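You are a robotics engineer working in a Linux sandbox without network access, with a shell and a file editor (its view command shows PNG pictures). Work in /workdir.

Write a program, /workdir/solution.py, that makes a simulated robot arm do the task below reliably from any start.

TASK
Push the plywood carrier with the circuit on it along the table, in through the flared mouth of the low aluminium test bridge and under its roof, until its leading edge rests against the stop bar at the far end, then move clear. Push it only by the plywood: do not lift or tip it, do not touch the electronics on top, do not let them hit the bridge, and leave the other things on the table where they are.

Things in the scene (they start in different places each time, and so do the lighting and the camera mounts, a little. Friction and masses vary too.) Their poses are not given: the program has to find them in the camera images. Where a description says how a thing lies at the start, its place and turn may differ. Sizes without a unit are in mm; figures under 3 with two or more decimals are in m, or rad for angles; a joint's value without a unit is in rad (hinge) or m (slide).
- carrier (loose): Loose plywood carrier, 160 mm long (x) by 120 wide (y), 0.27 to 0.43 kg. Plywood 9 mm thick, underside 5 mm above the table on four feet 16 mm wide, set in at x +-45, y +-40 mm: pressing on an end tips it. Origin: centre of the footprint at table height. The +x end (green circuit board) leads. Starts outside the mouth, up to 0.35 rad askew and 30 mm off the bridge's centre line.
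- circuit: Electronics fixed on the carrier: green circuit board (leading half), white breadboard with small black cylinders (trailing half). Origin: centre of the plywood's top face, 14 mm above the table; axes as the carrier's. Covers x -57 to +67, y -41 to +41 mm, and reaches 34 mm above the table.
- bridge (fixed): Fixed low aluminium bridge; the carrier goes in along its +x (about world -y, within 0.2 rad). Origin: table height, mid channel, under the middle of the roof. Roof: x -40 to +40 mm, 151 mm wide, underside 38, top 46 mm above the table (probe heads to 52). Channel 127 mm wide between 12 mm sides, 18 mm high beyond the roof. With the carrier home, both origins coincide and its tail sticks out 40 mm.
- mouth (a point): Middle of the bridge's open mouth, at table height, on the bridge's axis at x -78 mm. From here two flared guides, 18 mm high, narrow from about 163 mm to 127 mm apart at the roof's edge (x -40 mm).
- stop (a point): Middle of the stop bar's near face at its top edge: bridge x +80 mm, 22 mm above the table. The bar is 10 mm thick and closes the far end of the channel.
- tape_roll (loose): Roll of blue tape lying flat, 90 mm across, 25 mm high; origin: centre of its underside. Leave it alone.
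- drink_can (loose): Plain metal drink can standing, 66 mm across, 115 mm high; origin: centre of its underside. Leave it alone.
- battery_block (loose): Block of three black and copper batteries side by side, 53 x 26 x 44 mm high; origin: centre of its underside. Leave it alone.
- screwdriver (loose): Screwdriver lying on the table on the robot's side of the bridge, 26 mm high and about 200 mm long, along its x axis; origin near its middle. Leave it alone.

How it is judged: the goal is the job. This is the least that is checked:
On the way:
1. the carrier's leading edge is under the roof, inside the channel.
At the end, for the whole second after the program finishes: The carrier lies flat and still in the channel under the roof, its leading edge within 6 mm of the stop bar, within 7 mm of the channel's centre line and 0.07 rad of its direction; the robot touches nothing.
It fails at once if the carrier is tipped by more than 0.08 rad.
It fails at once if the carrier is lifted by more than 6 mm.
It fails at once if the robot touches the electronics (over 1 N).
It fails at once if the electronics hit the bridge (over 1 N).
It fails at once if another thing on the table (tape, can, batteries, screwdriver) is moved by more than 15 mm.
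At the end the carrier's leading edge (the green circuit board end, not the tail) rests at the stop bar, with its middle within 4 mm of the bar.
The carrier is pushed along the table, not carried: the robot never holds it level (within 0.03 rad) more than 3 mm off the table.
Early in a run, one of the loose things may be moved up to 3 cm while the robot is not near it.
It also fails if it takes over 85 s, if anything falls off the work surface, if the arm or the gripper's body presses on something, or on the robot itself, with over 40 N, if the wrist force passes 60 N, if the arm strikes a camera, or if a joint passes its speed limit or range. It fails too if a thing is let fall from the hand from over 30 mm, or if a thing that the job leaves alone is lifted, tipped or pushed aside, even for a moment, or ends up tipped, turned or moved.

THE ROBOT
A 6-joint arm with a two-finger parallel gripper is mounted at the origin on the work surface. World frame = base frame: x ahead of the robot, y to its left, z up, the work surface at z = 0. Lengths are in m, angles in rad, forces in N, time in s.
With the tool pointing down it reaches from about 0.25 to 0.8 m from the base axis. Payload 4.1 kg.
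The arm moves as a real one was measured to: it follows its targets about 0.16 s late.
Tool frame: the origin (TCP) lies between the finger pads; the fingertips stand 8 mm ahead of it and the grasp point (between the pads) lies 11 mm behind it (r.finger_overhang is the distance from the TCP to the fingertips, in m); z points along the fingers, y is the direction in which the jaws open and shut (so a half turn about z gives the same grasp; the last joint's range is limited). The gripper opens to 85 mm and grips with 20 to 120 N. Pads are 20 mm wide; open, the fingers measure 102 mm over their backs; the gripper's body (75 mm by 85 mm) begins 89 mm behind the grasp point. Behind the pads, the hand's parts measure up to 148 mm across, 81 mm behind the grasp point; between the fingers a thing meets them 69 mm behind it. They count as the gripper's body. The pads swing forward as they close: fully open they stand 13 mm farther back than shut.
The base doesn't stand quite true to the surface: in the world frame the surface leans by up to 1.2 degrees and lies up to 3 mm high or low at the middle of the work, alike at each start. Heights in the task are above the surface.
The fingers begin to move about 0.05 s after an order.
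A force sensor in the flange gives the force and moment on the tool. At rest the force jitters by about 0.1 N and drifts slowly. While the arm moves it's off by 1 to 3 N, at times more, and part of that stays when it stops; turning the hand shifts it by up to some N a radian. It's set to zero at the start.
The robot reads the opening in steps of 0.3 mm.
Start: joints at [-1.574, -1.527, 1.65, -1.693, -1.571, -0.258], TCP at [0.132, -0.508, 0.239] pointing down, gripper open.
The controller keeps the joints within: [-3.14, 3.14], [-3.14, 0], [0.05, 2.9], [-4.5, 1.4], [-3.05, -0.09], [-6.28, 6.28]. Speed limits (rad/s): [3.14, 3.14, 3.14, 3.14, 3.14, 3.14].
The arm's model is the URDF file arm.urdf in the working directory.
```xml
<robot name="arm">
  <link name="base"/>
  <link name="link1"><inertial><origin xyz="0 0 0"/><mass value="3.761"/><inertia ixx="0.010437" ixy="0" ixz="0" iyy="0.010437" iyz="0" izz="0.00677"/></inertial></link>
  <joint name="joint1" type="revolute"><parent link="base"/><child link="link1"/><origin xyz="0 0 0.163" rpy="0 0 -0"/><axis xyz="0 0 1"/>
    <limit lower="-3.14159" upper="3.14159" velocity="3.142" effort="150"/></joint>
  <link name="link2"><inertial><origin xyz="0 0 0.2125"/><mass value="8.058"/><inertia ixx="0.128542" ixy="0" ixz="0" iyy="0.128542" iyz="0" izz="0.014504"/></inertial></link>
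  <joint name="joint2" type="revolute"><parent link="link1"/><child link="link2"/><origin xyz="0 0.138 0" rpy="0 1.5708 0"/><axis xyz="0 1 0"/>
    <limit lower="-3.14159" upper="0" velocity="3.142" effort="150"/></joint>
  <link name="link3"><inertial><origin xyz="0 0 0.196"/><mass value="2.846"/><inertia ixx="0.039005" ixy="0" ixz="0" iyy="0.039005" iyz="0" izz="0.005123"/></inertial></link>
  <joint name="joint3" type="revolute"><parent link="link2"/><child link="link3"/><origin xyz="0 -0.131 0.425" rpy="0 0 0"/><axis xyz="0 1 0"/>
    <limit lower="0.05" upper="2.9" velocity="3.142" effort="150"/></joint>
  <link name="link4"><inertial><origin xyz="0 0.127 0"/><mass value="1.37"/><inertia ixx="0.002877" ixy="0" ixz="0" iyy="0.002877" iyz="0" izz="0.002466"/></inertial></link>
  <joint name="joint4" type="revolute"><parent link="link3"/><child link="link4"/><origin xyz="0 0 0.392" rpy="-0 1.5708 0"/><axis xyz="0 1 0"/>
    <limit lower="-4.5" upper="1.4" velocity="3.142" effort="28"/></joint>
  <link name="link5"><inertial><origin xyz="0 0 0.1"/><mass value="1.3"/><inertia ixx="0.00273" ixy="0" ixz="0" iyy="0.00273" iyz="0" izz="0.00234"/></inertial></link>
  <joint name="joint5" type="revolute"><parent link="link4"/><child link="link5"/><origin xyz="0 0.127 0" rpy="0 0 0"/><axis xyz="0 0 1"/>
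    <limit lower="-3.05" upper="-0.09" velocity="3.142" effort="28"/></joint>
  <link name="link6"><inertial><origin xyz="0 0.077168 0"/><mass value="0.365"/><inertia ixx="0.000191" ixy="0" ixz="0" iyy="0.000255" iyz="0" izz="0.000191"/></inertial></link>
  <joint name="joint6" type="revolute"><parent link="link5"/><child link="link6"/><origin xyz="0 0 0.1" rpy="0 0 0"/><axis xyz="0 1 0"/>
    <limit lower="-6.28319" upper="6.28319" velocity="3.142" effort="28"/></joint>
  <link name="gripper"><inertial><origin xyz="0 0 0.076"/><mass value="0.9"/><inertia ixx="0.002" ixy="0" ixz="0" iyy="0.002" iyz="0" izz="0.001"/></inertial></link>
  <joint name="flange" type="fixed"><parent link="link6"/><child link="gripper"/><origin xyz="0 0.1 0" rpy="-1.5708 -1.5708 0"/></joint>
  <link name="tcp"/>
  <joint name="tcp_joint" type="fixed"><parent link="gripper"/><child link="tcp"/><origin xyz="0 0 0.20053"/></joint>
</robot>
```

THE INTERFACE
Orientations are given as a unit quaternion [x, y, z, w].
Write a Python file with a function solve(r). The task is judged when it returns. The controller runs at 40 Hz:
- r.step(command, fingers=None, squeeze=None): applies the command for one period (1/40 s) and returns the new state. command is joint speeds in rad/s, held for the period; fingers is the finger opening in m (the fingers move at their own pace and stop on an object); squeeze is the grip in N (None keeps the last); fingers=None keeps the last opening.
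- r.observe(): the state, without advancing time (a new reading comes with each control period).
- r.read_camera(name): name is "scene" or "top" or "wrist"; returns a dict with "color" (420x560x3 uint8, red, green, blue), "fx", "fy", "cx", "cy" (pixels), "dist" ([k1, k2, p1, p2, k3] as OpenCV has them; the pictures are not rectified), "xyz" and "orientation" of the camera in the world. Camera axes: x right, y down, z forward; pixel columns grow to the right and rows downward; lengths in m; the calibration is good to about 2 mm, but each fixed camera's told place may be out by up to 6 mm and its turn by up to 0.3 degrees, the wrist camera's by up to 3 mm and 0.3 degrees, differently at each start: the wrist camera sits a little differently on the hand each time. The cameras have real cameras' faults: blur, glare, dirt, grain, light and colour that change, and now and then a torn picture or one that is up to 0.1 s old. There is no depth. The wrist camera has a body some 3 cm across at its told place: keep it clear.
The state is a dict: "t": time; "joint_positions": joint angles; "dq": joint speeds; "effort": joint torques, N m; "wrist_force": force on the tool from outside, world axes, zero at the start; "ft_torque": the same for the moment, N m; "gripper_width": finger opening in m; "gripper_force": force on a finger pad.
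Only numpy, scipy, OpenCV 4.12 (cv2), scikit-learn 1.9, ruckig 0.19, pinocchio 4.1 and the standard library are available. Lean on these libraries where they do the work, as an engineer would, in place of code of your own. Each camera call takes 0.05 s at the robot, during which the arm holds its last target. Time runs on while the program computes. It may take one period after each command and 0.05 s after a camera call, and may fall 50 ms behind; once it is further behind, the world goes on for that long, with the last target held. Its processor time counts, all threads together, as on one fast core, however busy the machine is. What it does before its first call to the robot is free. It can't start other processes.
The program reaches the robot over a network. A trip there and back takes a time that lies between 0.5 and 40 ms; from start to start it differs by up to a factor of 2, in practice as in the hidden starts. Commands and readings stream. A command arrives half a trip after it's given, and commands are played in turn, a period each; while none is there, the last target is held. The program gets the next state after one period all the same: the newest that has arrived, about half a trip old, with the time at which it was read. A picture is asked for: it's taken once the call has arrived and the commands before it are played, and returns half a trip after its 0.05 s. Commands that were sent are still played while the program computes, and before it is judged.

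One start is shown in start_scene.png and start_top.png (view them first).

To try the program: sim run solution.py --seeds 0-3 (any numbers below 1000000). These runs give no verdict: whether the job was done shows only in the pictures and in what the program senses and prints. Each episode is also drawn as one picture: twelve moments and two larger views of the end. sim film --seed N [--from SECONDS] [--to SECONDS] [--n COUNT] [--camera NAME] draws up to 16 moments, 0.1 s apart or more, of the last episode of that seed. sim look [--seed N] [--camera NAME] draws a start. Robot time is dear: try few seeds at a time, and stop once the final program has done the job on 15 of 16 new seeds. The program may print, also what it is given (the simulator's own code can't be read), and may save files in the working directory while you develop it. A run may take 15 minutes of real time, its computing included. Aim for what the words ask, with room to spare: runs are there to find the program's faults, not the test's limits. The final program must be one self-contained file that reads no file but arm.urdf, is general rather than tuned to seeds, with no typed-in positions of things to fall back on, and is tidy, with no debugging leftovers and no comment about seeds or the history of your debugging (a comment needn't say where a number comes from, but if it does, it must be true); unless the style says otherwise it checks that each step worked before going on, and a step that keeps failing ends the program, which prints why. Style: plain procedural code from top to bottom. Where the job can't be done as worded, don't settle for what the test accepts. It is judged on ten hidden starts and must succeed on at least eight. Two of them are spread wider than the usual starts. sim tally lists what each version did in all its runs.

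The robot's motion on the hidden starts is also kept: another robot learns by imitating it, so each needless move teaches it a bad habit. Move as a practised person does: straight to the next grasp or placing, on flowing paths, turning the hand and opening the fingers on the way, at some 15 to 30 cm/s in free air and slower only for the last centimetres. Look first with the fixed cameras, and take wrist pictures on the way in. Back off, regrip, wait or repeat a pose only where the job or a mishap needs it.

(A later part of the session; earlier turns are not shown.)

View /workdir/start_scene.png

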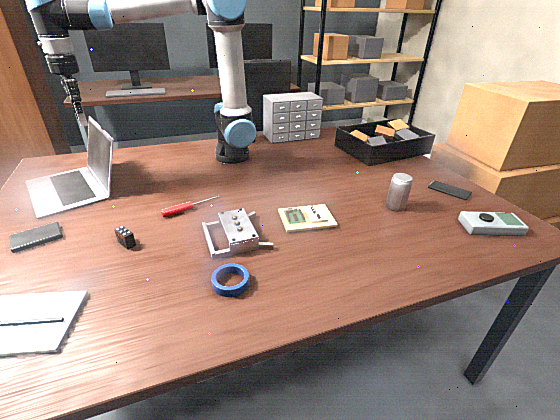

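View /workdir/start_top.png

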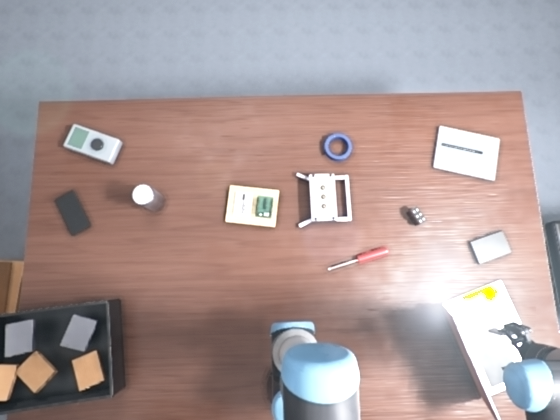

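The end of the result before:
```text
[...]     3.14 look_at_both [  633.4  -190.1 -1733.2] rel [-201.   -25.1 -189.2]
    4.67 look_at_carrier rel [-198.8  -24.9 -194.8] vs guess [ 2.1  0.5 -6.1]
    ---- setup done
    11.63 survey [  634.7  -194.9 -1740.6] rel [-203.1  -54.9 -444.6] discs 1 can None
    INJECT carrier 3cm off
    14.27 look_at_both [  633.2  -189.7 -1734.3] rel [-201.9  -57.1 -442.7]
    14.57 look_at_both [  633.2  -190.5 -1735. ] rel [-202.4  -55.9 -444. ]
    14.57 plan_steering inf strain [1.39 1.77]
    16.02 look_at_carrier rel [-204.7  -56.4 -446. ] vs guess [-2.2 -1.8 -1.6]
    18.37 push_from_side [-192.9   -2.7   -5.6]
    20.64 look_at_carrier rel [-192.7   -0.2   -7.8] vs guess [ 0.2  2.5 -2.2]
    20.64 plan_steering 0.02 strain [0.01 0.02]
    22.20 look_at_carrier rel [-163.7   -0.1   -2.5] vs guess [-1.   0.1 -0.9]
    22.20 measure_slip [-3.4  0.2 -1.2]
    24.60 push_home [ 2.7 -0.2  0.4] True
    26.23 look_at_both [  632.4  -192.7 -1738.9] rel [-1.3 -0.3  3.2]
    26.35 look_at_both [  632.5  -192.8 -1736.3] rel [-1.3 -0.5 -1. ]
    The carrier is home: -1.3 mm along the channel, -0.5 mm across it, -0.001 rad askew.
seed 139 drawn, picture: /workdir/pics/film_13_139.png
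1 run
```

```bash
cd /workdir; cat solution.py dev/wrap.py > dev/traced.py; for s in 9 11 115 123; do sim run dev/traced.py --seeds $s; done; python - <<'E'
import pickle,glob,numpy as np,cv2
rows=[]
for f in sorted(glob.glob('dev/data/run_*'))[-4:]:
    w=[cv2.resize(p['color'][...,::-1],(360,270),interpolation=cv2.INTER_AREA) for p in pickle.load(open(f,'rb'))['pics'] if p['name']=='wrist']
    w+=[w[0]*0]*5;rows.append(np.hstack(w[:5]))
cv2.imwrite('/tmp/z.png',np.vstack(rows))
E
```

View /tmp/z.png

```text
seed 9: ran (11.86 s, 0.15 s of it while the program computed)
  peaks (forces smoothed over 0.04 s; joint_speed as a share of its limit): {'wrist_N': 15.34, 'joint_speed': 0.23}
  printed:
    0.20 survey [  651.3  -213.6 -1466.7] rel [-220.8   24.2  295.3] discs 1 can None
    2.77 look_at_both [  647.5  -214.6 -1449.4] rel [-217.3   23.9  291.1]
    3.08 look_at_both [  648.   -214.7 -1449.8] rel [-217.6   24.4  292.3]
    3.08 plan_steering 0.70 strain [0.36 0.7 ]
    4.18 look_at_carrier rel [-219.    26.1  288.7] vs guess [-1.1  1.8 -3.4]
    4.18 plan_steering 0.69 strain [0.36 0.69]
    6.46 look_at_carrier rel [-159.7   19.1 -101.7] vs guess [ 0.4 -0.4 -1.7]
    6.46 measure_slip [-1.5 -0.1  2.3]
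    8.81 push_home [0.6 0.5 0.7] True
    10.43 look_at_both [  646.9  -216.3 -1455.3] rel [-0.5  1.1  4.8]
    10.56 look_at_both [  647.   -216.4 -1456. ] rel [-0.6  1.1  6.4]
    The carrier is home: -0.6 mm along the channel, +1.1 mm across it, +0.006 rad askew.
seed 9 drawn, picture: /workdir/pics/film_14_9.png
1 run
seed 11: ran (12.31 s, 0.15 s of it while the program computed)
  peaks (forces smoothed over 0.04 s; joint_speed as a share of its limit): {'wrist_N': 11.18, 'joint_speed': 0.24}
  printed:
    0.20 survey [  588.4  -189.  -1758.1] rel [-258.8   24.9 -257.4] discs 1 can None
    2.70 look_at_both [  596.5  -185.6 -1752.9] rel [-252.9   23.5 -255.7]
    3.00 look_at_both [  597.   -185.6 -1751.3] rel [-254.5   24.8 -260.3]
    3.00 plan_steering 0.09 strain [0.09 0.08]
    4.28 look_at_carrier rel [-257.7   27.8 -262.7] vs guess [-3.8  2.  -3.1]
    4.28 plan_steering 0.10 strain [0.1  0.06]
    6.78 look_at_carrier rel [-162.3    6.3  -76.3] vs guess [-1.8  0.5 -1.8]
    6.78 measure_slip [-3.6  1.1 -5.1]
    9.26 push_home [ 3.9 -1.1  0.4] True
    10.88 look_at_both [  596.1  -187.5 -1755.9] rel [-0.4 -0.9  4.5]
    11.01 look_at_both [  596.2  -187.4 -1754.4] rel [-0.3 -0.9  2.8]
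    The carrier is home: -0.3 mm along the channel, -0.9 mm across it, +0.003 rad askew.
seed 11 drawn, picture: /workdir/pics/film_15_11.png
1 run
seed 115: ran (12.27 s, 0.22 s of it while the program computed)
  peaks (forces smoothed over 0.04 s; joint_speed as a share of its limit): {'wrist_N': 10.47, 'joint_speed': 0.2}
  printed:
    0.27 survey [  631.3  -150.5 -1446.4] rel [-269.7  -24.7  -58.7] discs 1 can None
    2.92 look_at_both [  635.1  -151.7 -1436.9] rel [-264.7  -23.5  -63.3]
    3.23 look_at_both [  635.5  -152.7 -1436.8] rel [-264.8  -23.3  -62.4]
    3.23 plan_steering 0.38 strain [0.23 0.38]
    4.50 look_at_carrier rel [-268.8  -22.6  -67.6] vs guess [-4.5  0.3 -5.3]
    4.50 plan_steering 0.38 strain [0.23 0.38]
    7.03 look_at_carrier rel [-162.4   -7.8   48.2] vs guess [ 2.3 -0.3 -2.5]
    7.03 measure_slip [ 0.4 -0.4 -1.6]
    9.22 push_home [-0.8  0.4  0.2] True
    10.85 look_at_both [  635.1  -154.5 -1442.2] rel [-0.7  1.   4.1]
    10.97 look_at_both [  635.1  -154.4 -1440.8] rel [-0.5  1.   3.6]
    The carrier is home: -0.5 mm along the channel, +1.0 mm across it, +0.004 rad askew.
seed 115 drawn, picture: /workdir/pics/film_16_115.png
1 run
seed 123: ran (12.33 s, 0.15 s of it while the program computed)
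  peaks (forces smoothed over 0.04 s; joint_speed as a share of its limit): {'wrist_N': 11.65, 'joint_speed': 0.24}
  printed:
    0.20 survey [  638.3   -99.8 -1695.4] rel [-257.8   18.3 -155.4] discs 9 can [-237.8  -99. ]
    3.05 look_at_both [  638.9  -104.6 -1688.5] rel [-255.8   17.4 -154. ]
    3.36 look_at_both [  639.1  -105.1 -1686.8] rel [-256.2   18.4 -156.5]
    3.36 plan_steering 0.08 strain [0.08 0.04]
    4.58 look_at_carrier rel [-256.3   20.  -160.2] vs guess [-0.6  1.7 -4.5]
    4.58 plan_steering 0.09 strain [0.09 0.05]
    7.01 look_at_carrier rel [-160.4    4.4  -52.2] vs guess [-0.  -0.   1.5]
    7.01 measure_slip [-2.   0.2 -0.8]
    9.28 push_home [ 1.1 -0.1  0.4] True
    10.91 look_at_both [  638.1  -107.  -1687.7] rel [-1.2  0.9  0.6]
    11.03 look_at_both [  638.2  -106.9 -1686.7] rel [-1.   0.8 -1. ]
    The carrier is home: -1.0 mm along the channel, +0.8 mm across it, -0.001 rad askew.
seed 123 drawn, picture: /workdir/pics/film_17_123.png
1 run
```

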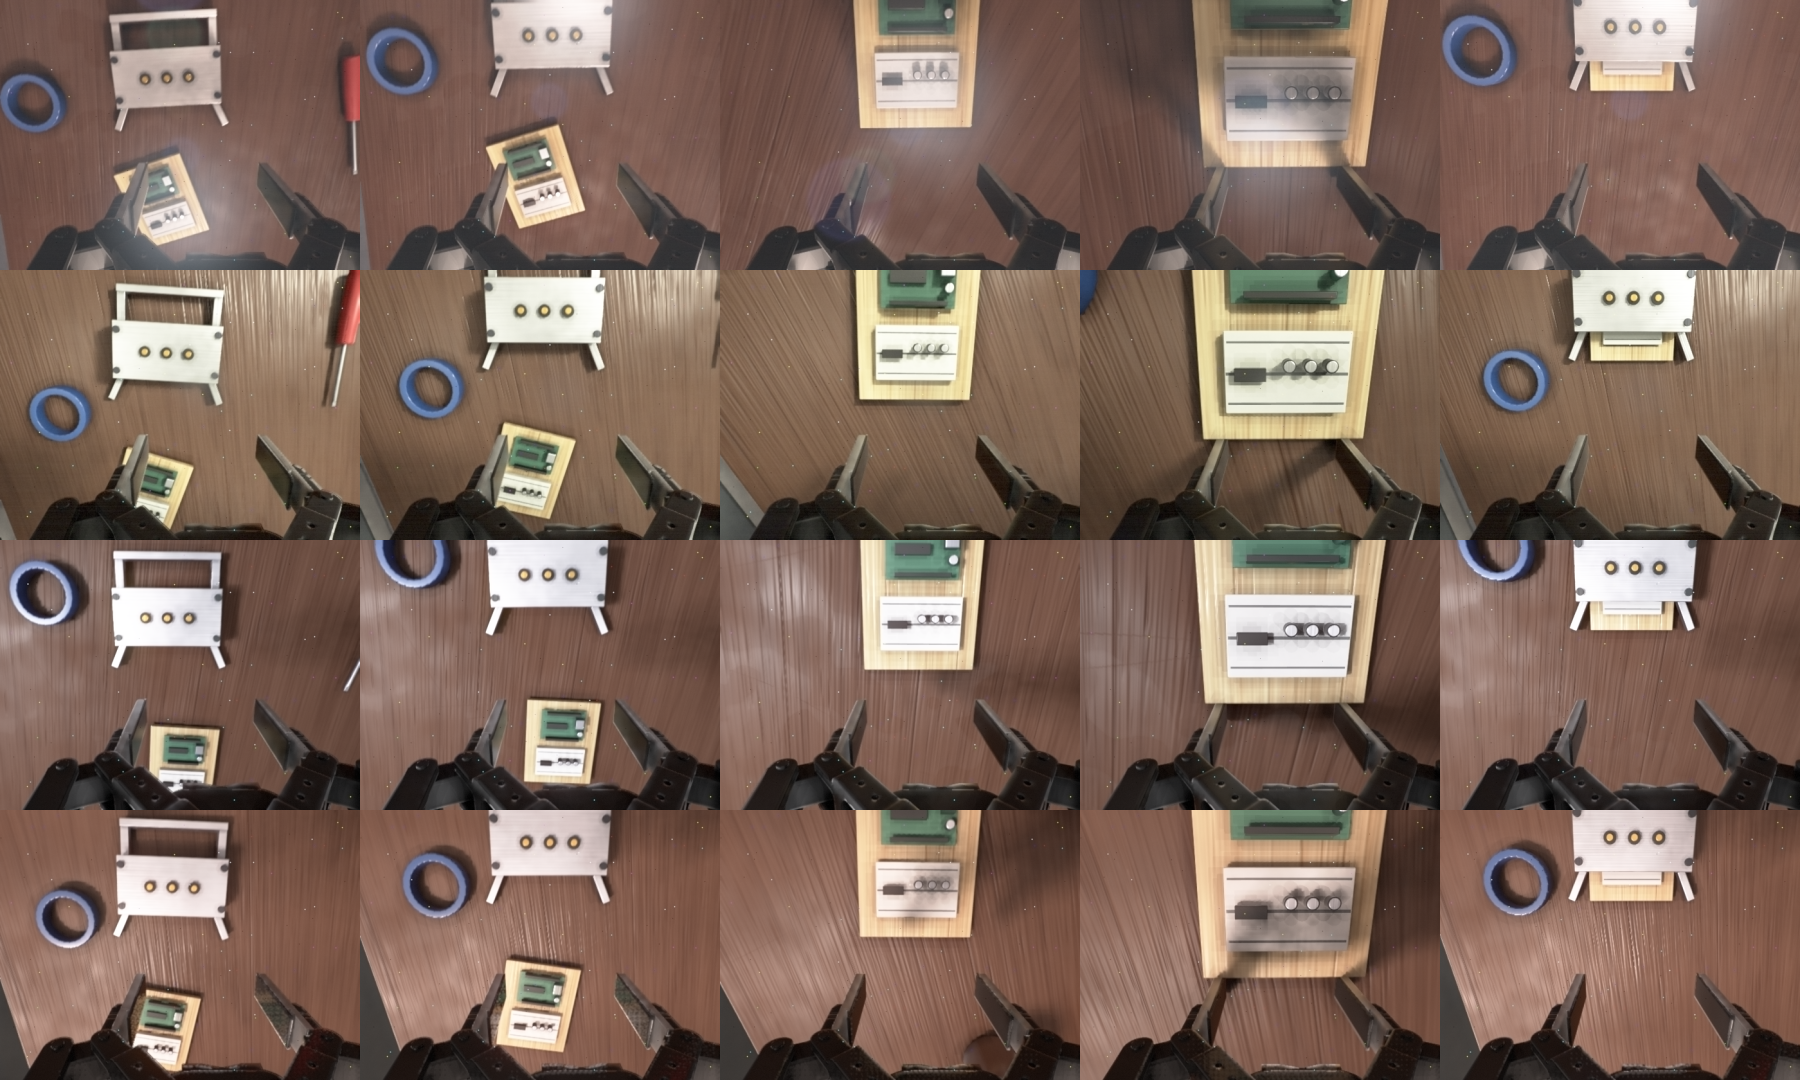

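```bash
cd /workdir; cat > dev/degrade.py <<'E'
import sys,glob,pickle;sys.path.insert(0,'.')
import numpy as np,cv2,solution as S
np.set_printoptions(precision=1,suppress=True,linewidth=200);rng=np.random.default_rng(0)
class F:
    def __init__(s,p):s.p=p
    def read_camera(s,n):return s.p
def deg(im,gain,veil,blur,noise):
    x=(im/255.)**2.2*gain+veil
    if blur:x=cv2.GaussianBlur(x,(0,0),blur)
    x=np.clip(x,0,1)**(1/2.2)*255+noise*(.7*rng.normal(size=im.shape)+.7*rng.normal(size=im.shape[:2]+(1,))+.3*rng.normal(size=(420,1,1)))
    return np.clip(x,0,255).astype('u1')
cases={'noise':(1,0,0,22),'over':(3.5,.1,.7,4),'over+noise':(3,.1,.7,14),'blur':(1,0,2,4),'dark':(.3,0,.7,14),'veil':(.8,.4,1,8)}
runs=[pickle.load(open(f,'rb')) for f in sorted(glob.glob('dev/data/run_*'))];ims=[]
for name,a in cases.items():
    n=0;none=[];errs=[];big=[]
    for k,d in enumerate(runs):
        for c in d['calls']:
            if c[0]!='locate' or c[4] is None or d['pics'][c[5]]['name']!='wrist':continue
            edges,guess,reach,yr=c[3];p=d['pics'][c[5]];q=dict(p,color=deg(p['color'],*a))
            isb=len(edges)==len(S.BRIDGE_EDGES)
            if isb:b=c[4]
            v=S.plan_view(F(q),'wrist',guess[:2],(.17,.2),.001)
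            if not isb:v=S.without(v,b,S.ROOF)
            o=S.locate(v,edges,guess,reach,yr);n+=1
            if o is None:none.append((k,c[5],'B' if isb else 'C'))
            else:
                e=abs(o-c[4])*1e3;errs.append(e)
                if e[:2].max()>2.5:big.append((k,c[5],isb,e))
    ims.append(q['color'][...,::-1])
    print(name,n,'none',len(none),none[:14],'p95',np.percentile(errs,95,0),'big',big[:5])
cv2.imwrite('/tmp/z.png',np.vstack([np.hstack(ims[:3]),np.hstack(ims[3:])]))
E
OMP_NUM_THREADS=1 python dev/degrade.py
```

View /tmp/z.png

```text
noise 168 none 0 [] p95 [0.1 0.4 2.5] big [(5, 13, False, array([ 3.4, 19.8,  0.1]))]
over 168 none 6 [(0, 6, 'B'), (1, 5, 'B'), (1, 6, 'B'), (9, 1, 'C'), (9, 5, 'B'), (12, 6, 'B')] p95 [0.8 1.5 3.9] big [(9, 3, False, array([17.1, 39.3,  0.4]))]
over+noise 168 none 4 [(0, 6, 'B'), (1, 6, 'B'), (6, 9, 'B'), (12, 5, 'B')] p95 [0.6 1.4 4. ] big []
blur 168 none 0 [] p95 [0.4 0.9 2.9] big [(8, 9, False, array([ 3.4, 19.9,  1.8]))]
dark 168 none 0 [] p95 [0.2 0.6 2.5] big [(8, 9, False, array([ 3.4, 19.8,  1.7]))]
veil 168 none 0 [] p95 [0.4 0.8 3.1] big [(5, 13, False, array([ 3.4, 19.9,  1.1])), (8, 9, False, array([ 3.3, 19.9,  1. ]))]
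```

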